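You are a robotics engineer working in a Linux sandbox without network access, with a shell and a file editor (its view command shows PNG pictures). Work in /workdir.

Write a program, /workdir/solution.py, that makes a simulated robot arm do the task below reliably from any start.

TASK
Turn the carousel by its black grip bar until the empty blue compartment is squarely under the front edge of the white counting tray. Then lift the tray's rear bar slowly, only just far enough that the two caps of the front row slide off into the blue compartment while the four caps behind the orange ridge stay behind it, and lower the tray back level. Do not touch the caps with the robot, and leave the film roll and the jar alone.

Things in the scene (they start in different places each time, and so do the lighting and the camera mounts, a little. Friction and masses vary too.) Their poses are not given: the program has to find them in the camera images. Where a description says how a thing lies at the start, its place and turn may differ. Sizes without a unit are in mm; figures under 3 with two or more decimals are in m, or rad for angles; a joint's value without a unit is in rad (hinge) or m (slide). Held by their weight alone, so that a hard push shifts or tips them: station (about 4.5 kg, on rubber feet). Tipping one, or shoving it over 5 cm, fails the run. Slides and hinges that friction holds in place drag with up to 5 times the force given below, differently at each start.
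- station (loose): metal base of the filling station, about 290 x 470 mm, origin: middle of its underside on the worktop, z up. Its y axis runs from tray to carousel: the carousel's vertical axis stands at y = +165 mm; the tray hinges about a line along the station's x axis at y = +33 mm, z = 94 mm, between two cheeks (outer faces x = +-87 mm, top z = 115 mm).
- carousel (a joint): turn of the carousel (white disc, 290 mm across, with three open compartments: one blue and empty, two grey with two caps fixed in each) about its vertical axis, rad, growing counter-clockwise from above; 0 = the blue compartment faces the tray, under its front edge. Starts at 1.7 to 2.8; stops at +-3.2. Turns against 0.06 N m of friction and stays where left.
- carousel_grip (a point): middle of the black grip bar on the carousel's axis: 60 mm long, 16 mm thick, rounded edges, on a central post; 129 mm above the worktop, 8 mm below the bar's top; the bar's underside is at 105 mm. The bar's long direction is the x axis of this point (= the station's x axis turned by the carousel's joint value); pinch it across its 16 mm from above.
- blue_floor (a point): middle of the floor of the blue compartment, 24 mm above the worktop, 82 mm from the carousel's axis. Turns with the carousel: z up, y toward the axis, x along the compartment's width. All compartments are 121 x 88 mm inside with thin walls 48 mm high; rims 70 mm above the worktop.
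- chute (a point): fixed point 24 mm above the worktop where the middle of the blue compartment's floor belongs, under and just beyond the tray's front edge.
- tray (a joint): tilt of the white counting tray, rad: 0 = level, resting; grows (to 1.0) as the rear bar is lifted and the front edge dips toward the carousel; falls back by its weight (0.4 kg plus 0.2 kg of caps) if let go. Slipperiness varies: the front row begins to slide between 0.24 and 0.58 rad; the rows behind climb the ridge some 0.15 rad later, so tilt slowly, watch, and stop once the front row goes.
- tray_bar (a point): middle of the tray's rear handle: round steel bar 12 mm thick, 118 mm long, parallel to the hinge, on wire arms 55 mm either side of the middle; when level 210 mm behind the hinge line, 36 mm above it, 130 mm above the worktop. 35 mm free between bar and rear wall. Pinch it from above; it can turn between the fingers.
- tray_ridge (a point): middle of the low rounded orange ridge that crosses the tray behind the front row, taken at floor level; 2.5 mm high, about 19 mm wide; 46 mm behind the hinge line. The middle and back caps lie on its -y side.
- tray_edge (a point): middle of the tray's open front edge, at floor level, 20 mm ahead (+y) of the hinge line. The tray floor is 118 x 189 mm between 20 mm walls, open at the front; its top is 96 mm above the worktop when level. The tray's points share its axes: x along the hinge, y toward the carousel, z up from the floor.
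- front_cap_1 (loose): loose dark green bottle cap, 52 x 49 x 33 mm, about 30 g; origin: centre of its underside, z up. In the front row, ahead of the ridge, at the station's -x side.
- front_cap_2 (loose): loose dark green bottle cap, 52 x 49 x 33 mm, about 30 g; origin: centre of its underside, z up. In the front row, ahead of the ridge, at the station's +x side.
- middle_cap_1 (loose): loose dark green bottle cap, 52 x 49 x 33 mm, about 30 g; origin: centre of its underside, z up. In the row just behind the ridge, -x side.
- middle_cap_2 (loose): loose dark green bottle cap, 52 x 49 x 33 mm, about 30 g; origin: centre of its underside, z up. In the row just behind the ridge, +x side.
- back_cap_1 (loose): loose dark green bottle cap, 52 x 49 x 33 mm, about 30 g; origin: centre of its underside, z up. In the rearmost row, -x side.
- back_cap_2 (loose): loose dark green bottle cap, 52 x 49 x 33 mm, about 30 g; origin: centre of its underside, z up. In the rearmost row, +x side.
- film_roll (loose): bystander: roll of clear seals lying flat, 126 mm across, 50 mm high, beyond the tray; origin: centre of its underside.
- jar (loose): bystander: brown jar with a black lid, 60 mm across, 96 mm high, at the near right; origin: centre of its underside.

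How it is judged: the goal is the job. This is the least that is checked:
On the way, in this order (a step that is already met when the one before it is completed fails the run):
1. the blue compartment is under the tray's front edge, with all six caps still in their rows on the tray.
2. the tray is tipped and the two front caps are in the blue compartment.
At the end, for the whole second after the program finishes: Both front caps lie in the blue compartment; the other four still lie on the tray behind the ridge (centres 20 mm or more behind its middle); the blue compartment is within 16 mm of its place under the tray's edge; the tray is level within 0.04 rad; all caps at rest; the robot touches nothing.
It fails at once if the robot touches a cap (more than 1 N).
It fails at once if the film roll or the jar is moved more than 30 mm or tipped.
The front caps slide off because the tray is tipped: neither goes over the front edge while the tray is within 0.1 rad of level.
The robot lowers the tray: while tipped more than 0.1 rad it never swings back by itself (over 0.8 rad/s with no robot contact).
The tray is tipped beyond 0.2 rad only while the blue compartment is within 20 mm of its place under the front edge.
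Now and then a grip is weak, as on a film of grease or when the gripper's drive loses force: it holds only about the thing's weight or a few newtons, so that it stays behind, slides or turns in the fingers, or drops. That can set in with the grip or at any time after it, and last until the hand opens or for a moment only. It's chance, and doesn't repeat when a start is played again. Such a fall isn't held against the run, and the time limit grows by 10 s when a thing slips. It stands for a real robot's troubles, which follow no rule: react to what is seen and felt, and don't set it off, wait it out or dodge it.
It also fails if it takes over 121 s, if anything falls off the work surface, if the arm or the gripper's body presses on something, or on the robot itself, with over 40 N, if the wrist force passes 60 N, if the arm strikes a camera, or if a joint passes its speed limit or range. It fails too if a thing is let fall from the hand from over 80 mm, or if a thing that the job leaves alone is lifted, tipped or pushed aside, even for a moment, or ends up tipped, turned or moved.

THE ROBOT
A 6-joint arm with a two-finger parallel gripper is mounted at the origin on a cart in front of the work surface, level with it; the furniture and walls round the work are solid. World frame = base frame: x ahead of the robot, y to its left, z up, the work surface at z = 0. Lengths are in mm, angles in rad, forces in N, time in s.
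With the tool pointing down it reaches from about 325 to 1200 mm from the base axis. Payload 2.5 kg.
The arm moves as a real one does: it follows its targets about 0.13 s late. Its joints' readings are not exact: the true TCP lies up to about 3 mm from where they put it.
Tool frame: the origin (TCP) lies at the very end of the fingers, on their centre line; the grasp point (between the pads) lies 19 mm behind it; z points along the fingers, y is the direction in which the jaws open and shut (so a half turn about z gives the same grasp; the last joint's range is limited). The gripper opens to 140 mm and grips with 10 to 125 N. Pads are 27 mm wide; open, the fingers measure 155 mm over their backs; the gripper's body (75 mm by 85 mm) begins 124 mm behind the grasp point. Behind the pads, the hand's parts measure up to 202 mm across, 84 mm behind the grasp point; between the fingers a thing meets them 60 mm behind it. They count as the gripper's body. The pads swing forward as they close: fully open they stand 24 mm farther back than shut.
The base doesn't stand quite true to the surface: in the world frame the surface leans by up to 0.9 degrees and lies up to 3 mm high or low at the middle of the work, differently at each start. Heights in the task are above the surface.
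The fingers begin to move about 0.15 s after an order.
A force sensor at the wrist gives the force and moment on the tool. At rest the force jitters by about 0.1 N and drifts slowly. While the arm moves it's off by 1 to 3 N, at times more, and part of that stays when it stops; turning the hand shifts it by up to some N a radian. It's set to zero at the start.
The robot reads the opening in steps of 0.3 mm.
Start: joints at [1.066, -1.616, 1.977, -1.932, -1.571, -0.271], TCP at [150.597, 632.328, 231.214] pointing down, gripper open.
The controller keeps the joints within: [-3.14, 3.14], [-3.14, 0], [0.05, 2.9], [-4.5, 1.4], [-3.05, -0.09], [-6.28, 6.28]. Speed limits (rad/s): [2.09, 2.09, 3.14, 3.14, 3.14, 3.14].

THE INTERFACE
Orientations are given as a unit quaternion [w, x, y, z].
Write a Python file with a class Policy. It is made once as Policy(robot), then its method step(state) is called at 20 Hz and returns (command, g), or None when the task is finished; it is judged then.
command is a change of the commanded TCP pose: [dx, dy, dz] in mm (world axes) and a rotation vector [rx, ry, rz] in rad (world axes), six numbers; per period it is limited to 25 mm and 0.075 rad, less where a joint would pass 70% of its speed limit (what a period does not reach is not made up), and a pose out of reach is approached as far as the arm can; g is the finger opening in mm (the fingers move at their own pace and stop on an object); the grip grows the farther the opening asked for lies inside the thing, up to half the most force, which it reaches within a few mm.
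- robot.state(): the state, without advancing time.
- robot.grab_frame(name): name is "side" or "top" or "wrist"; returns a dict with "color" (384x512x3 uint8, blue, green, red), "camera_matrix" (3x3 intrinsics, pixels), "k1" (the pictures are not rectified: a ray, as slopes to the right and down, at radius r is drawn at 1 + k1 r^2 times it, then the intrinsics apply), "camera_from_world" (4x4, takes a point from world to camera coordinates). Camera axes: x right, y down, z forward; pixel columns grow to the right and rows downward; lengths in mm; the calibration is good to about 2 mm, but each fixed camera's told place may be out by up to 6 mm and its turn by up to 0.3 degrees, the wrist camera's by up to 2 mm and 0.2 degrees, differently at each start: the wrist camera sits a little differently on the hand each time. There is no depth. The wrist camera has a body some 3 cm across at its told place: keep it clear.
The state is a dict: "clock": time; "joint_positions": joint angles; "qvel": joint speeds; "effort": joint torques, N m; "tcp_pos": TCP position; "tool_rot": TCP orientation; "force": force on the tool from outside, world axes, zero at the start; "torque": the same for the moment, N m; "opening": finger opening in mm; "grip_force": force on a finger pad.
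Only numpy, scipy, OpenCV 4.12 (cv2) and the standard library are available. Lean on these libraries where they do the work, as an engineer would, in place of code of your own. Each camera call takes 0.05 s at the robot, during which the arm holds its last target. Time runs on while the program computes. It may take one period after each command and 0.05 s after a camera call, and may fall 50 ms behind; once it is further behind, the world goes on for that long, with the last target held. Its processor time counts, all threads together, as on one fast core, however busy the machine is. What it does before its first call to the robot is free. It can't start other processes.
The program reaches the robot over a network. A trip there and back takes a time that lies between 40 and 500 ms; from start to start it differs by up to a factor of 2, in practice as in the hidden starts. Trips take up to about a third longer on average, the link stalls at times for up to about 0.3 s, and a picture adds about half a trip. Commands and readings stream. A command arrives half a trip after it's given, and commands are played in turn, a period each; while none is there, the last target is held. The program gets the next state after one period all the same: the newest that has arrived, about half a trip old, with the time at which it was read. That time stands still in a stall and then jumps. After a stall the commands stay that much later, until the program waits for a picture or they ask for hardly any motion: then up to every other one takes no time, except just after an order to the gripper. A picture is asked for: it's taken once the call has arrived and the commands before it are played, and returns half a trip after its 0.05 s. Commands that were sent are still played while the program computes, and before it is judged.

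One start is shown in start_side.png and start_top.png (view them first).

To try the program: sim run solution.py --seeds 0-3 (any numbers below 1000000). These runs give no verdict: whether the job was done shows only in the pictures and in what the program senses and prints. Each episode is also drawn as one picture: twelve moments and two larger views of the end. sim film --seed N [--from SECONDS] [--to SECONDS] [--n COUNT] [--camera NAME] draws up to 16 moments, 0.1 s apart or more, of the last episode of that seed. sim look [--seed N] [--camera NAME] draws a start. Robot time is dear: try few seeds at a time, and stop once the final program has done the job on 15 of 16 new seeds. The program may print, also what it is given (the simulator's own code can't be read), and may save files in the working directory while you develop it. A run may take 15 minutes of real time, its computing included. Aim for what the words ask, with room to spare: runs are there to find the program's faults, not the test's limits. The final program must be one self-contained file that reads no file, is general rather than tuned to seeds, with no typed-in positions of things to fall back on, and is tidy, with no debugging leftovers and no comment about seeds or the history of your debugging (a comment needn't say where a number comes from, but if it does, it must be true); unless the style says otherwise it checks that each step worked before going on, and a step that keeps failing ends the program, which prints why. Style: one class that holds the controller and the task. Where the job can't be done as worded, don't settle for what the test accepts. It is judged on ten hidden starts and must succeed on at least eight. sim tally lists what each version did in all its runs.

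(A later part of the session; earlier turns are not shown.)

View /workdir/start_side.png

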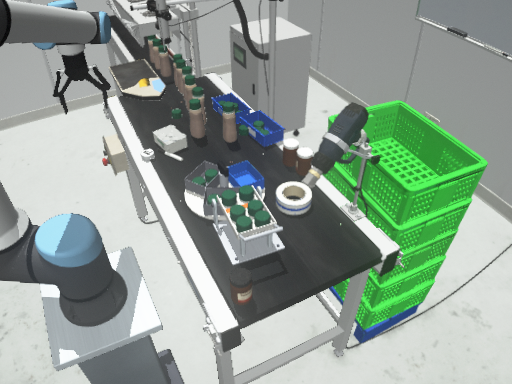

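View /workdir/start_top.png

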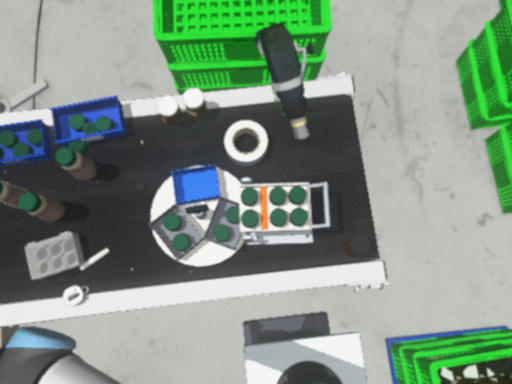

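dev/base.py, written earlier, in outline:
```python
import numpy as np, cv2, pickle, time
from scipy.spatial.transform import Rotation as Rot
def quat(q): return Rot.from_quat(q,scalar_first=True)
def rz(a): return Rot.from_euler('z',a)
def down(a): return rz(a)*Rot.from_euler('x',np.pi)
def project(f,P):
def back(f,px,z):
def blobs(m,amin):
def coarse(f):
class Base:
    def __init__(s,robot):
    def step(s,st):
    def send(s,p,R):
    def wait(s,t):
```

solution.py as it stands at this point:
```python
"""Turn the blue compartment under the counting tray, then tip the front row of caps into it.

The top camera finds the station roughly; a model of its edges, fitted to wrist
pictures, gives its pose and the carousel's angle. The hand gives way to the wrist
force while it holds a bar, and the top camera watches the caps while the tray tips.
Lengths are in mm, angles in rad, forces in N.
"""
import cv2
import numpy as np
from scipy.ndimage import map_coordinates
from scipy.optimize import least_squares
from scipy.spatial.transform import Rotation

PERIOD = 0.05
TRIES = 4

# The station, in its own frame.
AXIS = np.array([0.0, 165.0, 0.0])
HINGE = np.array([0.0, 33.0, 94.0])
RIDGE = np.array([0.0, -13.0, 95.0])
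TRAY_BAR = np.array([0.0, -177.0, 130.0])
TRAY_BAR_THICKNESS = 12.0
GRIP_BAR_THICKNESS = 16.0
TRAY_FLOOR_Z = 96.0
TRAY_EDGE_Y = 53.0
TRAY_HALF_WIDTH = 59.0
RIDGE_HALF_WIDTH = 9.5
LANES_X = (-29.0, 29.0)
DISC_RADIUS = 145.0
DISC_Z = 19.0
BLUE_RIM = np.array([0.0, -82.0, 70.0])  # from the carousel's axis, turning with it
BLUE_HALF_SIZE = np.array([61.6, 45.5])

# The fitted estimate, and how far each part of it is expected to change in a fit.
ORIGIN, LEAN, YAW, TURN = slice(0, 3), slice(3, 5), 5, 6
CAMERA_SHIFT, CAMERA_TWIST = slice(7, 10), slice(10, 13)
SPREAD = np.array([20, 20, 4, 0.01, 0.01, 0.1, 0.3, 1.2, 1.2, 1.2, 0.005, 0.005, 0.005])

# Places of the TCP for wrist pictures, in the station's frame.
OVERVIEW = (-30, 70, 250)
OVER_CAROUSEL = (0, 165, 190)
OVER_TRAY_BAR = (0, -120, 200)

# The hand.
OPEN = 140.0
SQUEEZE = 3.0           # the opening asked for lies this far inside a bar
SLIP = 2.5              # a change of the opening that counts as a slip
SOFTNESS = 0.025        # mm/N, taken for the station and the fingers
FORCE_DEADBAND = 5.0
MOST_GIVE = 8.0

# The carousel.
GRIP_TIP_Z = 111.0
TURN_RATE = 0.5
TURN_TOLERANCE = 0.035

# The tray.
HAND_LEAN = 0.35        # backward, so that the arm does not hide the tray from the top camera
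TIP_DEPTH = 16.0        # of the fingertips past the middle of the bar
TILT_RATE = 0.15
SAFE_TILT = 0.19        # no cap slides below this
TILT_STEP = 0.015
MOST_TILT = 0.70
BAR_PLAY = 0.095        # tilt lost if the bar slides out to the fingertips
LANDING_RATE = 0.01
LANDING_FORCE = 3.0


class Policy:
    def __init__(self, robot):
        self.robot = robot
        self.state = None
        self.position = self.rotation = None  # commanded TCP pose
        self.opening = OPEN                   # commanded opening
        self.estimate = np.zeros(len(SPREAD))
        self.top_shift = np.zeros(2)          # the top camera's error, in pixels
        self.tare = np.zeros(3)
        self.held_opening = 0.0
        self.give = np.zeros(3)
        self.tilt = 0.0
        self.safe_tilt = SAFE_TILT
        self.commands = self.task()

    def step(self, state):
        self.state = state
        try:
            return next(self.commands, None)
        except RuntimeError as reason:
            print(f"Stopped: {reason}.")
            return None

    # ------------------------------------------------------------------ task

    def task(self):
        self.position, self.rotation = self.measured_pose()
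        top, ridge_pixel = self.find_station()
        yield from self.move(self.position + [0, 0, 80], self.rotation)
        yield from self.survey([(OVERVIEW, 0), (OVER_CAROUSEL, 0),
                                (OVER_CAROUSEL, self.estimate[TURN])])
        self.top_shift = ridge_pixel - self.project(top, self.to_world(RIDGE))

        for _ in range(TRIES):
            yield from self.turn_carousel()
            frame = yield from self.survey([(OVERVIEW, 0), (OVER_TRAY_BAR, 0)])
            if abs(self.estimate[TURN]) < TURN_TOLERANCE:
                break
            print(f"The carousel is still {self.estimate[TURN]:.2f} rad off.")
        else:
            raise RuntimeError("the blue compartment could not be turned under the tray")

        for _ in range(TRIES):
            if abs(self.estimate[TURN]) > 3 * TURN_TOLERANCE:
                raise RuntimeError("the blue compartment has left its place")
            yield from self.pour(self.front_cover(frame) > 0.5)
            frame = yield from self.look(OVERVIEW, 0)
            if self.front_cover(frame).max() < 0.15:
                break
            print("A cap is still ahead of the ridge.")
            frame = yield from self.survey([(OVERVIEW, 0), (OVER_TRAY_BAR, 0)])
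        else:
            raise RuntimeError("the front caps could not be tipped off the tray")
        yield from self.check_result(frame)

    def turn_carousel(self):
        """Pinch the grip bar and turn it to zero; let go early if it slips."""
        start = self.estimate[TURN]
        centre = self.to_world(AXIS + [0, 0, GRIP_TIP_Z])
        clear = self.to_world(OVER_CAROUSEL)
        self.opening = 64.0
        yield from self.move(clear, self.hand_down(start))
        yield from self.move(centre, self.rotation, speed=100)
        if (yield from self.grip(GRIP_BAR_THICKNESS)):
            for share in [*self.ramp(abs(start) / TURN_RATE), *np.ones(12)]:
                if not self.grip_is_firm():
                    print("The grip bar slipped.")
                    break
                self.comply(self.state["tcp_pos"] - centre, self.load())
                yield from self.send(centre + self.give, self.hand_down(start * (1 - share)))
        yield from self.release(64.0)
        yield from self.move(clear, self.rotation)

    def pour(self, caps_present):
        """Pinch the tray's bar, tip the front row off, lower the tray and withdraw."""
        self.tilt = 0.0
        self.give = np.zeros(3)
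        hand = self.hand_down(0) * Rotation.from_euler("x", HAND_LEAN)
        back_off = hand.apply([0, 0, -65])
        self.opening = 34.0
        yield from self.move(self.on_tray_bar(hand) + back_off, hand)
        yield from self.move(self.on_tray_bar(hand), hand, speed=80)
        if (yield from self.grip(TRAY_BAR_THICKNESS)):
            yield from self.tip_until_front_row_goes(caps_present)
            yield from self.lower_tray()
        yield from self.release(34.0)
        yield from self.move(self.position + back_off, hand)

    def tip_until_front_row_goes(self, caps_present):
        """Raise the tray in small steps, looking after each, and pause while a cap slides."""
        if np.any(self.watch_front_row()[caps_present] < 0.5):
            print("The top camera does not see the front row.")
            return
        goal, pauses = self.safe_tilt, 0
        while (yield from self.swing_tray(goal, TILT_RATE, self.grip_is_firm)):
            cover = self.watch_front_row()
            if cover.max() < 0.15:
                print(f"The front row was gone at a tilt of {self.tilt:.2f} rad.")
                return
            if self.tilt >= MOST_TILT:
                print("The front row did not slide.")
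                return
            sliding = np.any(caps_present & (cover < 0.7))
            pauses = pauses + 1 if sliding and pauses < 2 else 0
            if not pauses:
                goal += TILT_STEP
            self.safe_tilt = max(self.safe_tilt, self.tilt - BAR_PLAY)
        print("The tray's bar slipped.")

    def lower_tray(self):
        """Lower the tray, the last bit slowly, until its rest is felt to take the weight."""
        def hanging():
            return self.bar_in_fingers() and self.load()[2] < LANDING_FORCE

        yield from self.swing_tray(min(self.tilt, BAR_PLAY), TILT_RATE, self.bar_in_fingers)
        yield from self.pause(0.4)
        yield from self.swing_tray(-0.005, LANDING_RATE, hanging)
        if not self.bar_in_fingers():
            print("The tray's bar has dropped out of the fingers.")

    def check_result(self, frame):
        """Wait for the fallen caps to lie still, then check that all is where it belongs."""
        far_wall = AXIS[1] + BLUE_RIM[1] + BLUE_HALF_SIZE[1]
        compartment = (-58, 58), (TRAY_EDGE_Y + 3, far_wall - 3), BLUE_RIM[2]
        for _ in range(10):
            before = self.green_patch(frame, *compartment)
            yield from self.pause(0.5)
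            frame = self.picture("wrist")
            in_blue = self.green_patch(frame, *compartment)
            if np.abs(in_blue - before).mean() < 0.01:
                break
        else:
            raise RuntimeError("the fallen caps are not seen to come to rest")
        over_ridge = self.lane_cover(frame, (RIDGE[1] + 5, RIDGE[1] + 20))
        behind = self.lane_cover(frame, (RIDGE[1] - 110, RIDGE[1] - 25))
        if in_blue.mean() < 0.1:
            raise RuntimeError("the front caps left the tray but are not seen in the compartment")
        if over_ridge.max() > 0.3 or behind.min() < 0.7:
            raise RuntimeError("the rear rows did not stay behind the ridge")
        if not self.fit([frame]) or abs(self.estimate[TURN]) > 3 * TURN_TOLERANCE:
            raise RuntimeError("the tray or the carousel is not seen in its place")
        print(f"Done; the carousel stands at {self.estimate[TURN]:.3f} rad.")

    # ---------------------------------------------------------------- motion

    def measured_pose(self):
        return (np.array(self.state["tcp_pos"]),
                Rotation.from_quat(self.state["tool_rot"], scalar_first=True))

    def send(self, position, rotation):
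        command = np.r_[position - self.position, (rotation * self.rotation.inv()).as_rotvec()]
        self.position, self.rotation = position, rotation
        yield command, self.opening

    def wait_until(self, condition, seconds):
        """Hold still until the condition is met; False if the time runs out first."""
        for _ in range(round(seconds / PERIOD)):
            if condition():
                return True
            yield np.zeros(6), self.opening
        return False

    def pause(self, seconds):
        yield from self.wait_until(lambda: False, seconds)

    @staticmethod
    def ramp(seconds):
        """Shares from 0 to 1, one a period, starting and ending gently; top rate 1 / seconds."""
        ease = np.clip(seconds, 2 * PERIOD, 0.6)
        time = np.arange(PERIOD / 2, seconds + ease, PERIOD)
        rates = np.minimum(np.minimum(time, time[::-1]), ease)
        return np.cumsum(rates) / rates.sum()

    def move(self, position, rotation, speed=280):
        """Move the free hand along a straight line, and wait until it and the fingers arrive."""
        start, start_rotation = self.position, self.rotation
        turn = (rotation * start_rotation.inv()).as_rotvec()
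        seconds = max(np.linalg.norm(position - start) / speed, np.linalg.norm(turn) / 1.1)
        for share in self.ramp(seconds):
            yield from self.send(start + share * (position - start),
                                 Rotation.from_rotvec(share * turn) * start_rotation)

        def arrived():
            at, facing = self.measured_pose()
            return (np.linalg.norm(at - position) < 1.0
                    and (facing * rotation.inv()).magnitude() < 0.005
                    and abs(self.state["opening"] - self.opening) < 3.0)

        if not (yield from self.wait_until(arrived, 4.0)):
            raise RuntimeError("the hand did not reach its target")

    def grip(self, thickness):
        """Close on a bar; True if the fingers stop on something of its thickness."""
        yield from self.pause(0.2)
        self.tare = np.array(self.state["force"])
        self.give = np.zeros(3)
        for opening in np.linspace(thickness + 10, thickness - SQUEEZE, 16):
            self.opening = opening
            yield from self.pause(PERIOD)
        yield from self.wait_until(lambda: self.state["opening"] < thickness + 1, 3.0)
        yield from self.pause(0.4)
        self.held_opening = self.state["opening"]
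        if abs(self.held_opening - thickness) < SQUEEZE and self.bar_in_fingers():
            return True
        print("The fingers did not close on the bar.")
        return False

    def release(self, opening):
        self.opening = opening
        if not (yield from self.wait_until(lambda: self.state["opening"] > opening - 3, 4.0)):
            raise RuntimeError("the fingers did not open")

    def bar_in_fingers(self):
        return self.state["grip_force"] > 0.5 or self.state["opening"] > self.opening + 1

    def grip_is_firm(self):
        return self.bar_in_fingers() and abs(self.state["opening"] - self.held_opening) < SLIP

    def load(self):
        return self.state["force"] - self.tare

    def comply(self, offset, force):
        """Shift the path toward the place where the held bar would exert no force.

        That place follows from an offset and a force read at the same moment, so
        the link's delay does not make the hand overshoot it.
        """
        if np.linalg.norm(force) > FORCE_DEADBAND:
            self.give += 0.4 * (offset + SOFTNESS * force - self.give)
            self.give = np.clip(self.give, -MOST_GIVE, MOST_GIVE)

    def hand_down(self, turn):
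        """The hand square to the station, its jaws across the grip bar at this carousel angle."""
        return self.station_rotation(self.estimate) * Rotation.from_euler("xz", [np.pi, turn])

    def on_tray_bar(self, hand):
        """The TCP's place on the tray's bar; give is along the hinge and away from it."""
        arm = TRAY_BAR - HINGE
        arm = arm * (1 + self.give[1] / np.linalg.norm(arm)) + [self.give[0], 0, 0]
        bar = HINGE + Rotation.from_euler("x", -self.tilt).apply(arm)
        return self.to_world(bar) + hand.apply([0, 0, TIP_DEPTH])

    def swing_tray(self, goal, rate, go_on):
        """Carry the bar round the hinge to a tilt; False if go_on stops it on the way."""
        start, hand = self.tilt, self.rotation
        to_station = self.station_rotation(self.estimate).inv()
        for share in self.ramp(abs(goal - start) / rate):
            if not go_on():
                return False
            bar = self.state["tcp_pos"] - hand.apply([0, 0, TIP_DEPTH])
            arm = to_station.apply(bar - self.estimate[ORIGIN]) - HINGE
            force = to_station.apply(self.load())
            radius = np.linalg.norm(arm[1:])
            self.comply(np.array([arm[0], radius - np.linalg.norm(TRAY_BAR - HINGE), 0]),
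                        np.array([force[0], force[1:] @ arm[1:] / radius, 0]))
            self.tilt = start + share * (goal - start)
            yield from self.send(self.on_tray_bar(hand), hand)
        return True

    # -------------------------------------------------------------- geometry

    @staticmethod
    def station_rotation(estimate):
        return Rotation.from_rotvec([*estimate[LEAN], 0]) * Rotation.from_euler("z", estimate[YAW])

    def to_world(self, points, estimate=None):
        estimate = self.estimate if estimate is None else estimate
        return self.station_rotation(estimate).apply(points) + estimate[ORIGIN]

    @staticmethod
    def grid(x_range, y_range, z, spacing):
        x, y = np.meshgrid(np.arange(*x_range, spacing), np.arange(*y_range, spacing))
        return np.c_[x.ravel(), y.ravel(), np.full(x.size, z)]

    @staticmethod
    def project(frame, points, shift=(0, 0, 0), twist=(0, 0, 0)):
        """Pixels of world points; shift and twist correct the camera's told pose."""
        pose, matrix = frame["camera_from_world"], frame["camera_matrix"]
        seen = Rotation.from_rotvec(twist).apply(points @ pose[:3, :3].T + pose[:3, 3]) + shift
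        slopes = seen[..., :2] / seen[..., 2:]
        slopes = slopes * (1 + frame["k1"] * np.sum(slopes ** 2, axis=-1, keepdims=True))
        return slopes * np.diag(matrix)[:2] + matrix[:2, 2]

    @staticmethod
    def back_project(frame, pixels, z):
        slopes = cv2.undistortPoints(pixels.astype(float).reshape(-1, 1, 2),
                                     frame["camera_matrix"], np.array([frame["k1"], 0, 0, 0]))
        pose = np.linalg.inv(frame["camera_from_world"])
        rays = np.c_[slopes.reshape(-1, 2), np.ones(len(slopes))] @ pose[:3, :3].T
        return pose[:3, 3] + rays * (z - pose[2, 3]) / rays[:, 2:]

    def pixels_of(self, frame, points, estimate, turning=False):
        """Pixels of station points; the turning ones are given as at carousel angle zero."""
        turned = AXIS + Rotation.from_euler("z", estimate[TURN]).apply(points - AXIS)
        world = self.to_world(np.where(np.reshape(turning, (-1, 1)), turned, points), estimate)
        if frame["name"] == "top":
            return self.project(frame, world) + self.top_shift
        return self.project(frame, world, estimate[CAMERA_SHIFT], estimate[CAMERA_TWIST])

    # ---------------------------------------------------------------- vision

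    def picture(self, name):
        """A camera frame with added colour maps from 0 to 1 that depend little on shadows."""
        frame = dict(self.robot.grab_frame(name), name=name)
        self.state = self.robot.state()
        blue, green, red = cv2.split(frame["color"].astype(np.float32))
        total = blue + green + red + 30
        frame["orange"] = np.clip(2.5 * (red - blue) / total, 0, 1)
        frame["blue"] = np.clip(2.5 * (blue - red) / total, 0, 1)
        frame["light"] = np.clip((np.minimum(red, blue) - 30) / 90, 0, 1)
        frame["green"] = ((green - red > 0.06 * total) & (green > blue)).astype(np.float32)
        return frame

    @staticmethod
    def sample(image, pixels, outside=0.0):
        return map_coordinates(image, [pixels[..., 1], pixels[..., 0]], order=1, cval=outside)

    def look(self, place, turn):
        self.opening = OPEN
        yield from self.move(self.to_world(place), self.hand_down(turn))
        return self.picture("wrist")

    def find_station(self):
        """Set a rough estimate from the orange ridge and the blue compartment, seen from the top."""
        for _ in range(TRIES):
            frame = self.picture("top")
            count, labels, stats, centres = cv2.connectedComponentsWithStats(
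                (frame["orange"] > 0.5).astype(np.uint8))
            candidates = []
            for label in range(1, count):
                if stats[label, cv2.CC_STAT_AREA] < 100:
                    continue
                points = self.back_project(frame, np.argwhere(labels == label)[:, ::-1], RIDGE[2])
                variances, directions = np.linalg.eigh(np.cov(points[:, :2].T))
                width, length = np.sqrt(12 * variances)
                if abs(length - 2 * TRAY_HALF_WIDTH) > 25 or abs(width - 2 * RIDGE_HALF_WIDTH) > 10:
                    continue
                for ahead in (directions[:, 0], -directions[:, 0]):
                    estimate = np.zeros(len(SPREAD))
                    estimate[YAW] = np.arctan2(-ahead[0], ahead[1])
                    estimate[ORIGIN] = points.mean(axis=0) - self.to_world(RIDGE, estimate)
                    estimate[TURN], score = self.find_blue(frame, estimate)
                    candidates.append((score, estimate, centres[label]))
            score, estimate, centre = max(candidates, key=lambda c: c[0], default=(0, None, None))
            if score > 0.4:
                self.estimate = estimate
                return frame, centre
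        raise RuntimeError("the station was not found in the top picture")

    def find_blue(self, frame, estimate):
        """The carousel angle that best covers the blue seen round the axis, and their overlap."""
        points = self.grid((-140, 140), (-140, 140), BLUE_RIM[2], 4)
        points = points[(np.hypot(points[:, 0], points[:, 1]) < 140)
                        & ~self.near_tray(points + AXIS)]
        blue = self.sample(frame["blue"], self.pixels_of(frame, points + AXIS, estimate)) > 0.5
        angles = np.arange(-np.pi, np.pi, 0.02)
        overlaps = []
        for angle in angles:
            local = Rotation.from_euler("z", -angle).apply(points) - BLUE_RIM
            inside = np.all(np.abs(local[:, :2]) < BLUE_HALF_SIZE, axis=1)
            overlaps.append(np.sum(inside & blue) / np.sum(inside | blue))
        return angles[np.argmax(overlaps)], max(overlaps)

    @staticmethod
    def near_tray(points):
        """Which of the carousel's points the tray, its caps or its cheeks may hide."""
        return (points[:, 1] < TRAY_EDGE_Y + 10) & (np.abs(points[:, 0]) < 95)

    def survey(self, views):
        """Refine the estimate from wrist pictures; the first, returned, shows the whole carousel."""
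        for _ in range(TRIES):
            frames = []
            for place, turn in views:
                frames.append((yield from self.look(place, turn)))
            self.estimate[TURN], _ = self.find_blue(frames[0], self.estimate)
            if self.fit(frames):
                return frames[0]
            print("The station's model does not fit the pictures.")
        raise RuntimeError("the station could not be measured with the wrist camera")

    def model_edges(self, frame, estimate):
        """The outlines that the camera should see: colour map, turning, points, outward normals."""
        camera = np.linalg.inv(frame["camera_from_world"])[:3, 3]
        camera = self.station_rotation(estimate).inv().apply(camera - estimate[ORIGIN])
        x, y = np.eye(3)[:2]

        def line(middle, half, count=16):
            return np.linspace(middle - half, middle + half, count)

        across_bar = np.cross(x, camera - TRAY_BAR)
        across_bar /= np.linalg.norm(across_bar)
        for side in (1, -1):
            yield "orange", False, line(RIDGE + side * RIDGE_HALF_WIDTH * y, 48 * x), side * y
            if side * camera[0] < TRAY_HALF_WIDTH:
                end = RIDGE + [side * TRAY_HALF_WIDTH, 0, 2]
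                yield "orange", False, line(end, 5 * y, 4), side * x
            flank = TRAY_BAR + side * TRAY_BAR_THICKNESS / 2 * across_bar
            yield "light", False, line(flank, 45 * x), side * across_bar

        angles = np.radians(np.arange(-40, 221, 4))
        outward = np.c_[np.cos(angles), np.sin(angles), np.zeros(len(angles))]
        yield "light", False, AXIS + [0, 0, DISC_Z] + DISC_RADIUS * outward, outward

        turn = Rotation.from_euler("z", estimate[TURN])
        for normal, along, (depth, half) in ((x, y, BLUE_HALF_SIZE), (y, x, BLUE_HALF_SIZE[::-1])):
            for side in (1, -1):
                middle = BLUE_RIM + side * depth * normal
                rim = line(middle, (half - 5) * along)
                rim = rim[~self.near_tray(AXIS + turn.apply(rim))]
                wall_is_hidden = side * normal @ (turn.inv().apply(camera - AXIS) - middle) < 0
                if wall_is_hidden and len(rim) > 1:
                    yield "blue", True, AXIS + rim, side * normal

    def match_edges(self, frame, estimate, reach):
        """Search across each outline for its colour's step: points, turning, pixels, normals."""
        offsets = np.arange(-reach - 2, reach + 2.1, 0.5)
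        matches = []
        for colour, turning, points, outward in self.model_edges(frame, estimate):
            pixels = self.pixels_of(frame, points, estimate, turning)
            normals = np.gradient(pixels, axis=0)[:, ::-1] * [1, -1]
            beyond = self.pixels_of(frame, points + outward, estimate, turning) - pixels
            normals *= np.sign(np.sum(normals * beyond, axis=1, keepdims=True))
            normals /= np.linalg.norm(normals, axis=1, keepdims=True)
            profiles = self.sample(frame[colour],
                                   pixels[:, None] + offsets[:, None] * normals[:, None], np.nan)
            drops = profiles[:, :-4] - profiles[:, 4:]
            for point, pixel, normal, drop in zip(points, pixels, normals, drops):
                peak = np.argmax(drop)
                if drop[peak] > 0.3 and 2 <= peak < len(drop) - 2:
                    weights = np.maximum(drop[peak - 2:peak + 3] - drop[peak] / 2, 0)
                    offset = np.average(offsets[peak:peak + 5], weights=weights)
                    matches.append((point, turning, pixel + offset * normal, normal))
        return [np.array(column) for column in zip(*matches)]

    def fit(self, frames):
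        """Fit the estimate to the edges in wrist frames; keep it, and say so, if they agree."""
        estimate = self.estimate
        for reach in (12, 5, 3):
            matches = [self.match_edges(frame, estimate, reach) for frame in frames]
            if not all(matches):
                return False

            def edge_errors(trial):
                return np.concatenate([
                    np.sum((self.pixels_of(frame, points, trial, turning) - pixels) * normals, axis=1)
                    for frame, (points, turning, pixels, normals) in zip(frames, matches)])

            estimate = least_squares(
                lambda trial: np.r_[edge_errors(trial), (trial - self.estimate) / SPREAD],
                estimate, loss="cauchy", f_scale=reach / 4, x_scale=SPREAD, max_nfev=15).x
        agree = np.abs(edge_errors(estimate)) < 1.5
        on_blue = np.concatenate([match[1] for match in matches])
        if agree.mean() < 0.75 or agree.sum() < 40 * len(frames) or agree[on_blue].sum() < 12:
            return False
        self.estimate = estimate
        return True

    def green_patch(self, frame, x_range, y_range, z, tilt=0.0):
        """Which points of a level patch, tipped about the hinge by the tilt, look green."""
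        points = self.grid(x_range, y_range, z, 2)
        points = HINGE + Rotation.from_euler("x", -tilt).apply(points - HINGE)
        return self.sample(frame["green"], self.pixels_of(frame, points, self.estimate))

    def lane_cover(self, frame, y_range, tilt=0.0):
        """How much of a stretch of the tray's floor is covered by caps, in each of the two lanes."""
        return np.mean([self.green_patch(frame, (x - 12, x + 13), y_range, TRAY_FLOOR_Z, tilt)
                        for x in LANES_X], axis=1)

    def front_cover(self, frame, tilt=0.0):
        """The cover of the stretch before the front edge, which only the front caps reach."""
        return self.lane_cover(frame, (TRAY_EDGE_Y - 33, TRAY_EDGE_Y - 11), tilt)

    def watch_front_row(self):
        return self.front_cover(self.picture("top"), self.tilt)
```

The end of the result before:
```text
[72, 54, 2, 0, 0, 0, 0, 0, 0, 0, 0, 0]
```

```bash
cd /workdir; sim run dev/logged.py --seeds 103 | tail -22 | cut -c1-150; cat > dev/gm.py <<'E'
import sys,glob,pickle,os; sys.path.insert(0,'.')
import numpy as np,cv2,solution as S
np.set_printoptions(precision=3,suppress=True,linewidth=170)
fl=sorted(glob.glob('data/r_*.pkl'),key=os.path.getmtime)
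for n in fl:
    d=pickle.load(open(n,'rb')); P=S.Policy(None); P.top_shift=d['shift']
    on=[];off=[]
    T=[f for f in d['frames'][1:] if f['name']=='top']
    for k,f in enumerate(T):
        b,g,r=cv2.split(f['color'].astype(np.float32)); t=b+g+r+30
        pts=np.vstack([P.grid((x-12,x+13),(20,42),96,2) for x in S.LANES_X]); pts=S.HINGE+S.Rotation.from_euler('x',-f['tilt']).apply(pts-S.HINGE)
        u=P.pixels_of(f,pts,f['est']); v=[np.median(P.sample(c,u)) for c in ((g-r)/t,(g-b)/t)]
        if k<len(T)-2: on.append(v)
        if k==len(T)-1: off=v
    print(n,'caps min',np.min(on,0),'floor',np.array(off),'shift',d['shift'])
f,f2=d['frames'][-1],d['frames'][-2]
b,g,r=cv2.split(f['color'].astype(np.float32)); t=b+g+r+30
m=((g-r>0.06*t)&(g>b)).astype(np.uint8)*255
cv2.imwrite('dev/m.png',cv2.resize(np.hstack([f['color'][60:240,170:470],cv2.cvtColor(m,cv2.COLOR_GRAY2BGR)[60:240,170:470]]),None,fx=2.5,fy=2.5,interpolation=0))
print(f['color'][150:190:6,245],f['color'][170:200:6,215])
E
python3 dev/gm.py
```

View /workdir/dev/m.png

```text
  peaks (forces smoothed over 0.04 s; joint_speed as a share of its limit): {'wrist_N': 18.09, 'joint_speed': 0.38}
  printed:
    fit True 10.6 [513.402 102.065  -0.263   0.001  -0.01    0.149   2.649   0.028  -0.023   0.018  -0.002   0.004  -0.001]
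    fit True 27.0 [511.839 104.627  -0.607   0.006  -0.01    0.139   0.002   0.019  -0.026   0.049  -0.001   0.012  -0.011]
    The front row was gone at a tilt of 0.31 rad.
    inblue 0.233 change 0.0261
    inblue 0.237 change 0.0273
    inblue 0.239 change 0.0256
    inblue 0.238 change 0.0229
    inblue 0.243 change 0.0291
    inblue 0.238 change 0.0237
    inblue 0.237 change 0.0212
    inblue 0.239 change 0.0229
    inblue 0.238 change 0.0250
    inblue 0.239 change 0.0227
    Stopped: the fallen caps are not seen to come to rest.
    0.000:1.0/1.0 0.190:1.0/1.0 0.235:1.0/1.0 0.250:1.0/1.0 0.265:1.0/1.0 0.280:1.0/1.0 0.295:1.0/1.0 0.310:0.0/0.0
    g 13 peakF 9.2 give [2.1 0.6 0.3] gf 38 op [14.4 14.4 16.5]
    g 9 peakF 16.0 give [0.1 2.3 0. ] gf 29 op [10. 10. 16.]
    /workdir/data/r_51163.pkl
seed 103 drawn, picture: /workdir/pics/film_31_103.png
1 run
data/r_49999.pkl caps min [0.256 0.131] floor [0.003 0.019] shift [-2.198  1.952]
data/r_50471.pkl caps min [0.249 0.119] floor [0.001 0.003] shift [-0.149 -0.582]
data/r_48325.pkl caps min [0.262 0.128] floor [0.    0.003] shift [-0.503 -0.962]
data/r_51799.pkl caps min [0.153 0.062] floor [-0.002  0.   ] shift [1.024 0.088]
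data/r_57428.pkl caps min [0.269 0.137] floor [0.004 0.005] shift [1.119 0.391]
data/r_51310.pkl caps min [0.263 0.123] floor [-0.     0.001] shift [ 0.17  -0.458]
data/r_47831.pkl caps min [0.246 0.113] floor [0.001 0.008] shift [2.003 1.181]
data/r_51587.pkl caps min [0.267 0.129] floor [ 0.003 -0.003] shift [0.254 0.886]
data/r_47417.pkl caps min [0.271 0.129] floor [0.002 0.   ] shift [-0.286  3.015]
data/r_51163.pkl caps min [0.27  0.127] floor [-0.001  0.003] shift [-3.956  0.375]
[[72 73 46]
 [79 87 50]
 [67 64 47]
 [66 65 45]
 [64 65 47]
 [80 91 55]
 [71 73 56]] [[198 121  69]
 [118  72  51]
 [174 108  67]
 [ 92  66  54]
 [ 89  65  54]]
```

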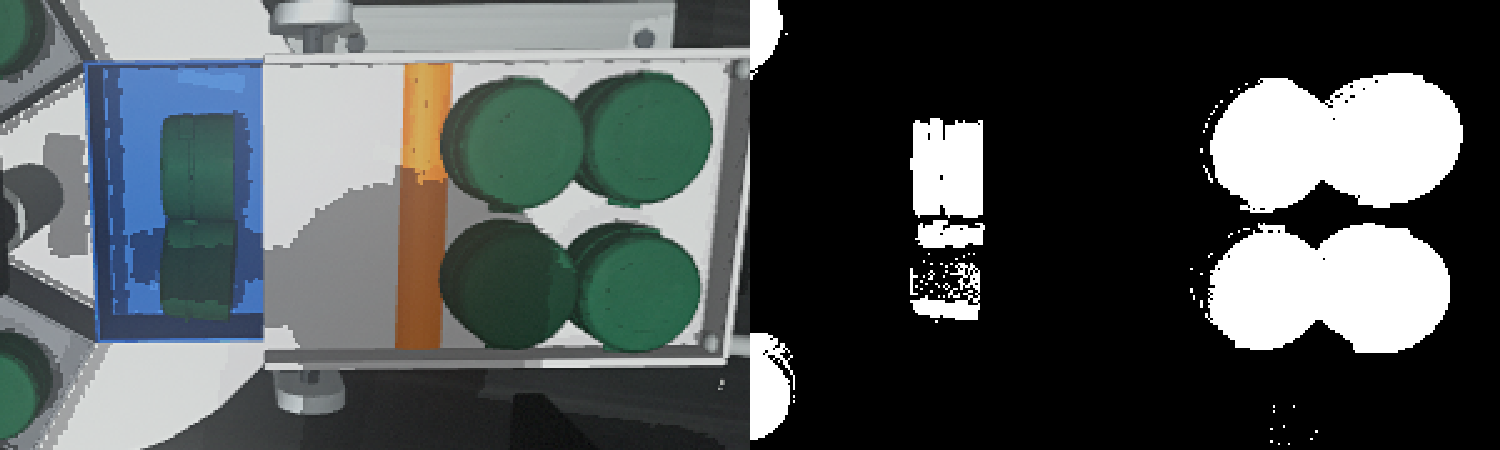

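```bash
cd /workdir; python3 - <<'E'
s=open('solution.py').read()
s=s.replace('''        frame["green"] = ((green - red > 0.06 * total) & (green > blue)).astype(np.float32)
''','''        excess_green = cv2.blur((2 * green - red - blue) / total, (3, 3))
        frame["green"] = np.clip((excess_green - 0.03) / 0.06, 0, 1) * (green > red)
''')
s=s.replace("if np.abs(in_blue - before).mean() < 0.01:","if np.mean(np.abs(in_blue - before) > 0.6) < 0.005:")
s=s.replace('"""Which points of a level patch, tipped about the hinge by the tilt, look green."""','"""How green the points of a level patch look, once tipped about the hinge by the tilt."""')
s=s.replace('"""Set a rough estimate from the orange ridge and the blue compartment, seen from the top."""','"""Set a rough estimate from the orange ridge and the blue compartment in the top view."""')
s=s.replace('"""Refine the estimate from wrist pictures; the first, returned, shows the whole carousel."""','"""Refine the estimate from wrist pictures. Returns the first, which must show the disc."""')
s=s.replace('"""How much of a stretch of the tray\'s floor is covered by caps, in each of the two lanes."""','"""How much of a stretch of the tray\'s floor caps cover, in each of the two lanes."""')
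s=s.replace('''                    np.sum((self.pixels_of(frame, points, trial, turning) - pixels) * normals, axis=1)
''','''                    ((self.pixels_of(frame, points, trial, turning) - pixels) * normals).sum(axis=1)
''')
s=s.replace("        self.opening = 64.0\n","        self.opening = GRIP_BAR_OPENING\n").replace("release(64.0)","release(GRIP_BAR_OPENING)")
s=s.replace("        self.opening = 34.0\n","        self.opening = TRAY_BAR_OPENING\n").replace("release(34.0)","release(TRAY_BAR_OPENING)")
s=s.replace("GRIP_TIP_Z = 111.0\n","GRIP_BAR_OPENING = 64.0\nGRIP_TIP_Z = 111.0\n").replace("HAND_LEAN = 0.35 ","TRAY_BAR_OPENING = 34.0\nHAND_LEAN = 0.35 ")
s=s.replace("        self.give = np.zeros(3)\n        self.tilt = 0.0\n        self.safe_tilt = SAFE_TILT\n","        self.give = np.zeros(3)               # how far the hand has yielded to the held bar\n        self.tilt = 0.0                       # commanded tilt of the tray\n        self.safe_tilt = SAFE_TILT            # the front caps are known to stay up to here\n")
open('solution.py','w').write(s)
E
awk 'length>100' solution.py
cat > dev/gm.py <<'E'
import sys,glob,pickle,os; sys.path.insert(0,'.')
import numpy as np,cv2,solution as S
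np.set_printoptions(precision=2,suppress=True,linewidth=170)
class R:
    def grab_frame(s,n): return s.f
    def state(s): return None
r=R()
for n in sorted(glob.glob('data/r_*.pkl'),key=os.path.getmtime):
    d=pickle.load(open(n,'rb')); P=S.Policy(r); P.top_shift=d['shift']
    def pic(f): r.f=f; P.estimate=f['est']; return P.picture(f['name'])
    T=[P.front_cover(pic(f),f['tilt']) for f in d['frames'][1:] if f['name']=='top']
    W=[f for f in d['frames'] if f['name']=='wrist']
    c0=P.front_cover(pic(W[3])); f=pic(W[-1]); comp=(-58,58),(56,125.5),70
    print(n[7:12],'top on',np.min(T[:-2]).round(2),'last',T[-2],T[-1],'wrist on',c0,'off',P.front_cover(f),'inblue %.2f'%P.green_patch(f,*comp).mean(),'over',P.lane_cover(f,(-8,7)),'behind',P.lane_cover(f,(-123,-38)),end=' ')
    a=P.green_patch(pic(W[-2]),*comp); b=P.green_patch(f,*comp); print('chg %.4f'%np.mean(abs(a-b)>.6), 'if moved 2px %.4f'%np.mean(abs(P.green_patch(dict(f,green=np.roll(f['green'],2,0)),*comp)-b)>.6))
cv2.imwrite('dev/m.png',cv2.resize(np.hstack([f['color'][60:240,170:470],cv2.cvtColor((f['green']*255).astype(np.uint8),cv2.COLOR_GRAY2BGR)[60:240,170:470]]),None,fx=2.5,fy=2.5,interpolation=0))
E
python3 dev/gm.py
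```

View /workdir/dev/m.png

```text
49999 top on 1.0 last [1. 1.] [0. 0.] wrist on [1. 1.] off [0. 0.] inblue 0.35 over [0. 0.] behind [1. 1.] chg 0.3882 if moved 2px 0.0276
50471 top on 1.0 last [0.49 0.49] [0. 0.] wrist on [1. 1.] off [0. 0.] inblue 0.38 over [0. 0.] behind [1. 1.] chg 0.3276 if moved 2px 0.0266
48325 top on 1.0 last [1. 1.] [0. 0.] wrist on [1. 1.] off [0. 0.] inblue 0.37 over [0. 0.] behind [1. 1.] chg 0.2507 if moved 2px 0.0163
51799 top on 1.0 last [0.98 0.99] [0. 0.] wrist on [1. 1.] off [0. 0.] inblue 0.38 over [0. 0.] behind [1. 1.] chg 0.2645 if moved 2px 0.0320
57428 top on 1.0 last [1. 1.] [0. 0.] wrist on [1. 1.] off [0. 0.] inblue 0.39 over [0. 0.] behind [1. 1.] chg 0.4512 if moved 2px 0.0320
51310 top on 1.0 last [1. 1.] [0. 0.] wrist on [1. 1.] off [0. 0.] inblue 0.36 over [0. 0.] behind [1. 1.] chg 0.1926 if moved 2px 0.0148
47831 top on 1.0 last [0.99 0.99] [0. 0.] wrist on [1. 1.] off [0. 0.] inblue 0.38 over [0. 0.] behind [1. 1.] chg 0.0000 if moved 2px 0.0182
51587 top on 1.0 last [1. 1.] [0.03 0.14] wrist on [1. 1.] off [0. 0.] inblue 0.37 over [0. 0.] behind [1. 1.] chg 0.0000 if moved 2px 0.0172
47417 top on 1.0 last [1. 1.] [0. 0.] wrist on [1. 1.] off [0. 0.] inblue 0.35 over [0. 0.] behind [1. 1.] chg 0.0000 if moved 2px 0.0143
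51163 top on 1.0 last [1. 1.] [0. 0.] wrist on [0.97 1.  ] off [0. 0.] inblue 0.33 over [0. 0.] behind [1. 1.] chg 0.0000 if moved 2px 0.0153
```

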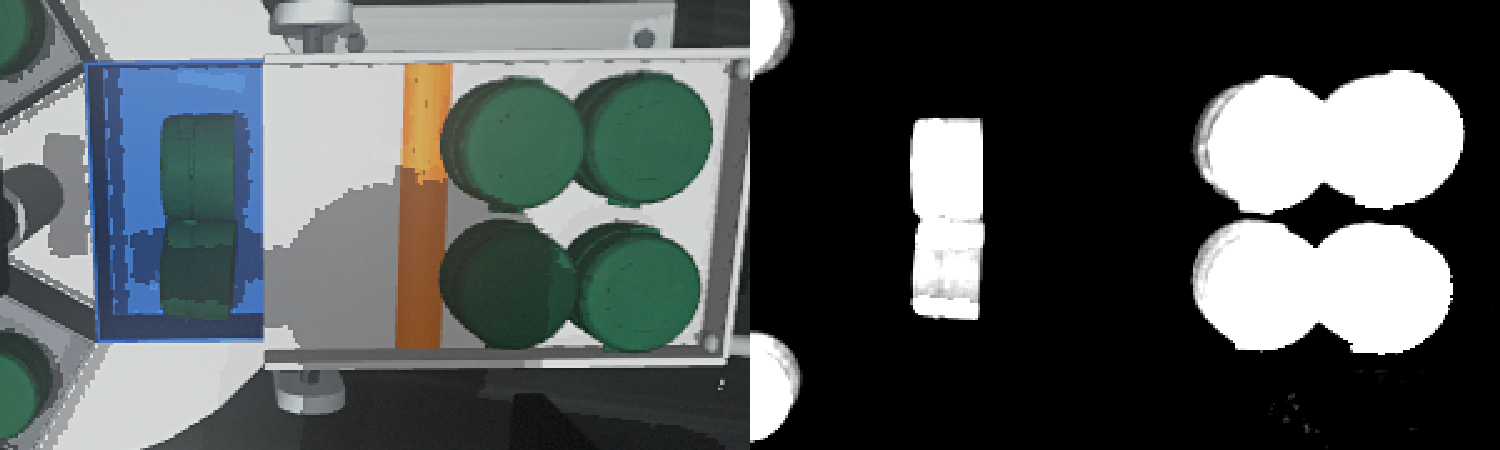

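```bash
cd /workdir; cat > dev/tint.py <<'E'
import sys; sys.path.insert(0,'dev')
from base import *
import glob
top=pickle.load(open('data/p2_5042.pkl','rb'))['top']
fl=sorted(glob.glob('pics/look_*.png'),key=lambda s:int(s[10:-4]))[5:]
A=[]
for n in fl:
    im=cv2.imread(n); f=dict(top,color=im); e,o,yaw,car=coarse(f)
    b,g,r=cv2.split(im.astype(np.float32)); x=cv2.blur((2*g-r-b)/(b+g+r+30),(3,3))
    def v(P):
        u=np.round(project(f,rz(yaw).apply(P)+np.r_[o,0])).astype(int); return np.median(x[u[:,1],u[:,0]])
    disc=v(np.vstack([rz(car+a).apply([[i,-j,20] for i in(-15,0,15) for j in (110,120,130)])+[0,165,0] for a in (np.pi/3,np.pi,-np.pi/3)]))
    grey=v(rz(car+2*np.pi/3).apply([[i,-j,30] for i in (-40,-20,0,20,40) for j in (52,112)])+[0,165,0])
    A.append((disc,grey,v([[a+i,22+j,125] for a in(-28,28) for i in (-8,0,8) for j in (-8,0,8)])))
A=np.array(A); print('white',np.sort(A[:,0])[-8:],'grey',np.sort(A[:,1])[-8:],'caps',np.sort(A[:,2])[:8])
E
python3 dev/tint.py
```

```text
white [0.006 0.006 0.006 0.007 0.012 0.013 0.014 0.017] grey [0.01  0.01  0.012 0.013 0.022 0.022 0.022 0.029] caps [0.208 0.229 0.245 0.247 0.249 0.266 0.267 0.272]
```

```bash
cd /workdir; python3 - <<'E'
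s=open('solution.py').read()
s=s.replace('''        return np.mean([self.green_patch(frame, (x - 12, x + 13), y_range, TRAY_FLOOR_Z, tilt)
                        for x in LANES_X], axis=1)''','''        return np.mean([self.green_patch(frame, (x - 12, x + 13), y_range, TRAY_FLOOR_Z, tilt) > 0.5
                        for x in LANES_X], axis=1)''')
open('solution.py','w').write(s)
E
sim run solution.py --seeds 200-207
```

```text
seed 200: ran (63.52 s, 0.24 s of it while the program computed)
  peaks (forces smoothed over 0.04 s; joint_speed as a share of its limit): {'wrist_N': 18.49, 'joint_speed': 0.54}
  printed:
    The front row was gone at a tilt of 0.52 rad.
    Done; the carousel stands at 0.004 rad.
seed 201: ran (61.65 s, 0.24 s of it while the program computed)
  peaks (forces smoothed over 0.04 s; joint_speed as a share of its limit): {'wrist_N': 15.19, 'joint_speed': 0.35}
  printed:
    The front row was gone at a tilt of 0.46 rad.
    Done; the carousel stands at -0.002 rad.
seed 202: ran (62.09 s, 0.17 s of it while the program computed)
  peaks (forces smoothed over 0.04 s; joint_speed as a share of its limit): {'wrist_N': 18.25, 'joint_speed': 0.35}
  printed:
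    The front row was gone at a tilt of 0.43 rad.
    Done; the carousel stands at 0.003 rad.
seed 203: ran (57.61 s, 0.2 s of it while the program computed)
  peaks (forces smoothed over 0.04 s; joint_speed as a share of its limit): {'wrist_N': 15.5, 'joint_speed': 0.46}
  printed:
    The front row was gone at a tilt of 0.46 rad.
    Done; the carousel stands at -0.001 rad.
seed 204: ran (58.82 s, 0.18 s of it while the program computed)
  peaks (forces smoothed over 0.04 s; joint_speed as a share of its limit): {'wrist_N': 15.67, 'joint_speed': 0.51}
  printed:
    The front row was gone at a tilt of 0.48 rad.
    Done; the carousel stands at 0.002 rad.
seed 205: ran (67.12 s, 0.27 s of it while the program computed)
  peaks (forces smoothed over 0.04 s; joint_speed as a share of its limit): {'wrist_N': 17.99, 'joint_speed': 0.46}
  printed:
    The front row was gone at a tilt of 0.54 rad.
    Done; the carousel stands at 0.002 rad.
seed 206: ran (58.53 s, 0.17 s of it while the program computed)
  peaks (forces smoothed over 0.04 s; joint_speed as a share of its limit): {'wrist_N': 16.7, 'joint_speed': 0.41}
  printed:
    The front row was gone at a tilt of 0.37 rad.
    Done; the carousel stands at 0.001 rad.
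seed 207: ran (68.38 s, 0.17 s of it while the program computed)
  peaks (forces smoothed over 0.04 s; joint_speed as a share of its limit): {'wrist_N': 17.39, 'joint_speed': 0.47}
  printed:
    The front row was gone at a tilt of 0.55 rad.
    Done; the carousel stands at 0.003 rad.
seed 200 drawn, picture: /workdir/pics/film_39_200.png
seed 201 drawn, picture: /workdir/pics/film_39_201.png
seed 202 drawn, picture: /workdir/pics/film_39_202.png
seed 203 drawn, picture: /workdir/pics/film_39_203.png
seed 204 drawn, picture: /workdir/pics/film_39_204.png
seed 205 drawn, picture: /workdir/pics/film_39_205.png
seed 206 drawn, picture: /workdir/pics/film_39_206.png
seed 207 drawn, picture: /workdir/pics/film_39_207.png
8 run
```

```bash
cd /workdir; sim run solution.py --seeds 208-215; python3 -c "
import cv2,numpy as np,glob
t=[cv2.imread(glob.glob('pics/film_*_%d.png'%s)[0])[675:1000,40:600] for s in range(200,216)]
t=[cv2.resize(i,None,fx=.8,fy=.8,interpolation=cv2.INTER_AREA) for i in t]
cv2.imwrite('dev/m.png',np.vstack([np.hstack(t[k*4:k*4+4]) for k in range(4)]))"; sim tally
```

View /workdir/dev/m.png

```text
seed 208: ran (70.07 s, 0.2 s of it while the program computed)
  peaks (forces smoothed over 0.04 s; joint_speed as a share of its limit): {'wrist_N': 16.77, 'joint_speed': 0.4}
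  printed:
    The front row was gone at a tilt of 0.49 rad.
    Done; the carousel stands at -0.001 rad.
seed 209: ran (60.82 s, 0.33 s of it while the program computed)
  peaks (forces smoothed over 0.04 s; joint_speed as a share of its limit): {'wrist_N': 14.41, 'joint_speed': 0.5}
  printed:
    The front row was gone at a tilt of 0.51 rad.
    Done; the carousel stands at 0.006 rad.
seed 210: ran (68.29 s, 0.23 s of it while the program computed)
  peaks (forces smoothed over 0.04 s; joint_speed as a share of its limit): {'wrist_N': 17.44, 'joint_speed': 0.4}
  printed:
    The front row was gone at a tilt of 0.51 rad.
    Done; the carousel stands at 0.002 rad.
seed 211: ran (61.84 s, 0.23 s of it while the program computed)
  peaks (forces smoothed over 0.04 s; joint_speed as a share of its limit): {'wrist_N': 14.72, 'joint_speed': 0.38}
  printed:
    The front row was gone at a tilt of 0.55 rad.
    Done; the carousel stands at 0.002 rad.
seed 212: ran (62.32 s, 0.22 s of it while the program computed)
  peaks (forces smoothed over 0.04 s; joint_speed as a share of its limit): {'wrist_N': 19.4, 'joint_speed': 0.39}
  printed:
    The front row was gone at a tilt of 0.49 rad.
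    Done; the carousel stands at 0.003 rad.
seed 213: ran (60.51 s, 0.17 s of it while the program computed)
  peaks (forces smoothed over 0.04 s; joint_speed as a share of its limit): {'wrist_N': 15.18, 'joint_speed': 0.37}
  printed:
    The front row was gone at a tilt of 0.51 rad.
    Done; the carousel stands at -0.002 rad.
seed 214: ran (57.39 s, 0.28 s of it while the program computed)
  peaks (forces smoothed over 0.04 s; joint_speed as a share of its limit): {'wrist_N': 13.83, 'joint_speed': 0.37}
  printed:
    The front row was gone at a tilt of 0.45 rad.
    Done; the carousel stands at -0.001 rad.
seed 215: ran (64.89 s, 0.19 s of it while the program computed)
  peaks (forces smoothed over 0.04 s; joint_speed as a share of its limit): {'wrist_N': 17.4, 'joint_speed': 0.36}
  printed:
    The front row was gone at a tilt of 0.46 rad.
    Done; the carousel stands at 0.003 rad.
seed 208 drawn, picture: /workdir/pics/film_47_208.png
seed 209 drawn, picture: /workdir/pics/film_47_209.png
seed 210 drawn, picture: /workdir/pics/film_47_210.png
seed 211 drawn, picture: /workdir/pics/film_47_211.png
seed 212 drawn, picture: /workdir/pics/film_47_212.png
seed 213 drawn, picture: /workdir/pics/film_47_213.png
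seed 214 drawn, picture: /workdir/pics/film_47_214.png
seed 215 drawn, picture: /workdir/pics/film_47_215.png
8 run
version 1, dev/probe0.py: 2 runs, on seeds 0-1; peak wrist force 0 N, highest fall 0 mm, largest shift of a thing to be left alone 0 mm
version 2, dev/probe1.py: 3 runs, on seeds 0-2; peak wrist force 2 N, highest fall 0 mm, largest shift of a thing to be left alone 0 mm
version 3, dev/probe2.py: 2 runs, on seeds 0-1; peak wrist force 49 N, highest fall 21 mm, largest shift of a thing to be left alone 0 mm
version 4, dev/logged.py: 3 runs, on seeds 0-2; peak wrist force 26 N, highest fall 25 mm, largest shift of a thing to be left alone 0 mm
version 5, dev/logged.py: 6 runs, on seeds 3-8; peak wrist force 20 N, highest fall 26 mm, largest shift of a thing to be left alone 0 mm
version 6, dev/fault.py: 2 runs, on seeds 3-4; peak wrist force 63 N, highest fall 24 mm, largest shift of a thing to be left alone 0 mm
version 7, dev/fault.py: 2 runs, on seeds 4-5; peak wrist force 60 N, highest fall 24 mm, largest shift of a thing to be left alone 0 mm
version 8, dev/fault.py: 2 runs, on seeds 4-5; peak wrist force 30 N, highest fall 25 mm, largest shift of a thing to be left alone 0 mm
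version 9, solution.py: 8 runs, on seeds 100-107; peak wrist force 20 N, highest fall 25 mm, largest shift of a thing to be left alone 0 mm
version 10, dev/logged.py: 1 runs, on seeds 103; peak wrist force 18 N, highest fall 26 mm, largest shift of a thing to be left alone 0 mm
version 11, solution.py as it stands: 16 runs, on seeds 200-215; peak wrist force 19 N, highest fall 24 mm, largest shift of a thing to be left alone 0 mm
```

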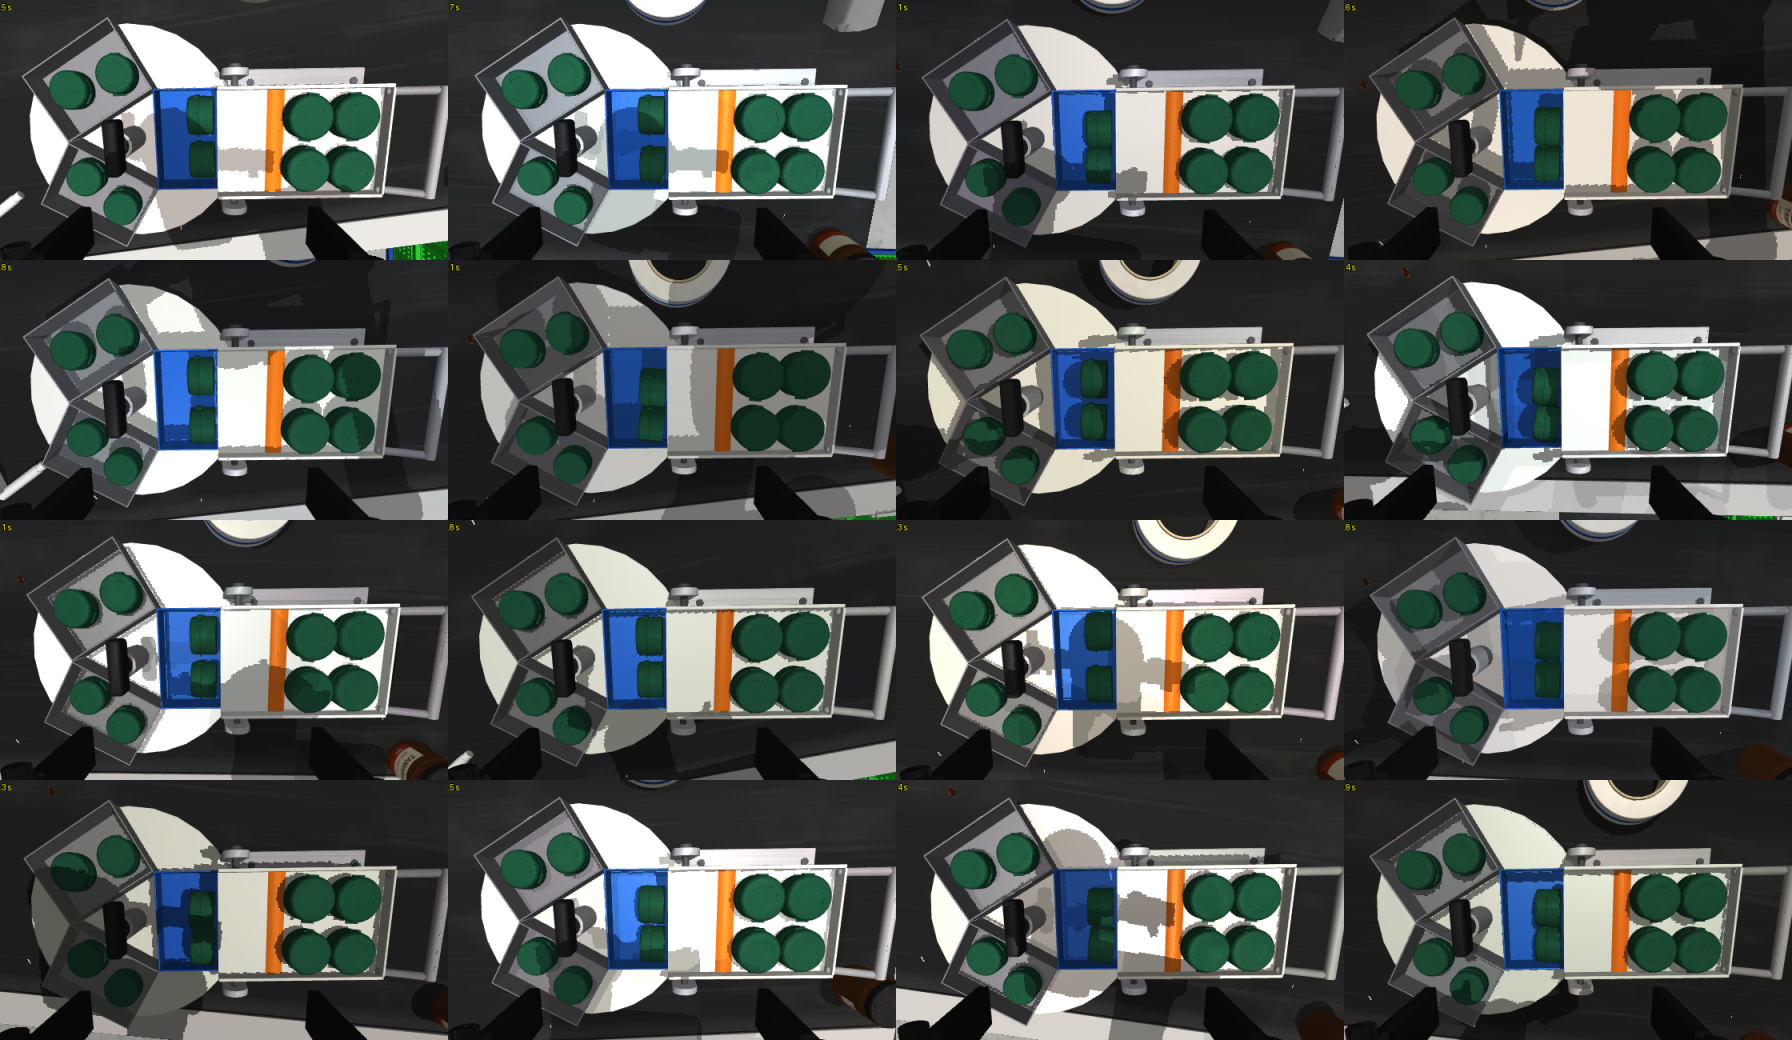

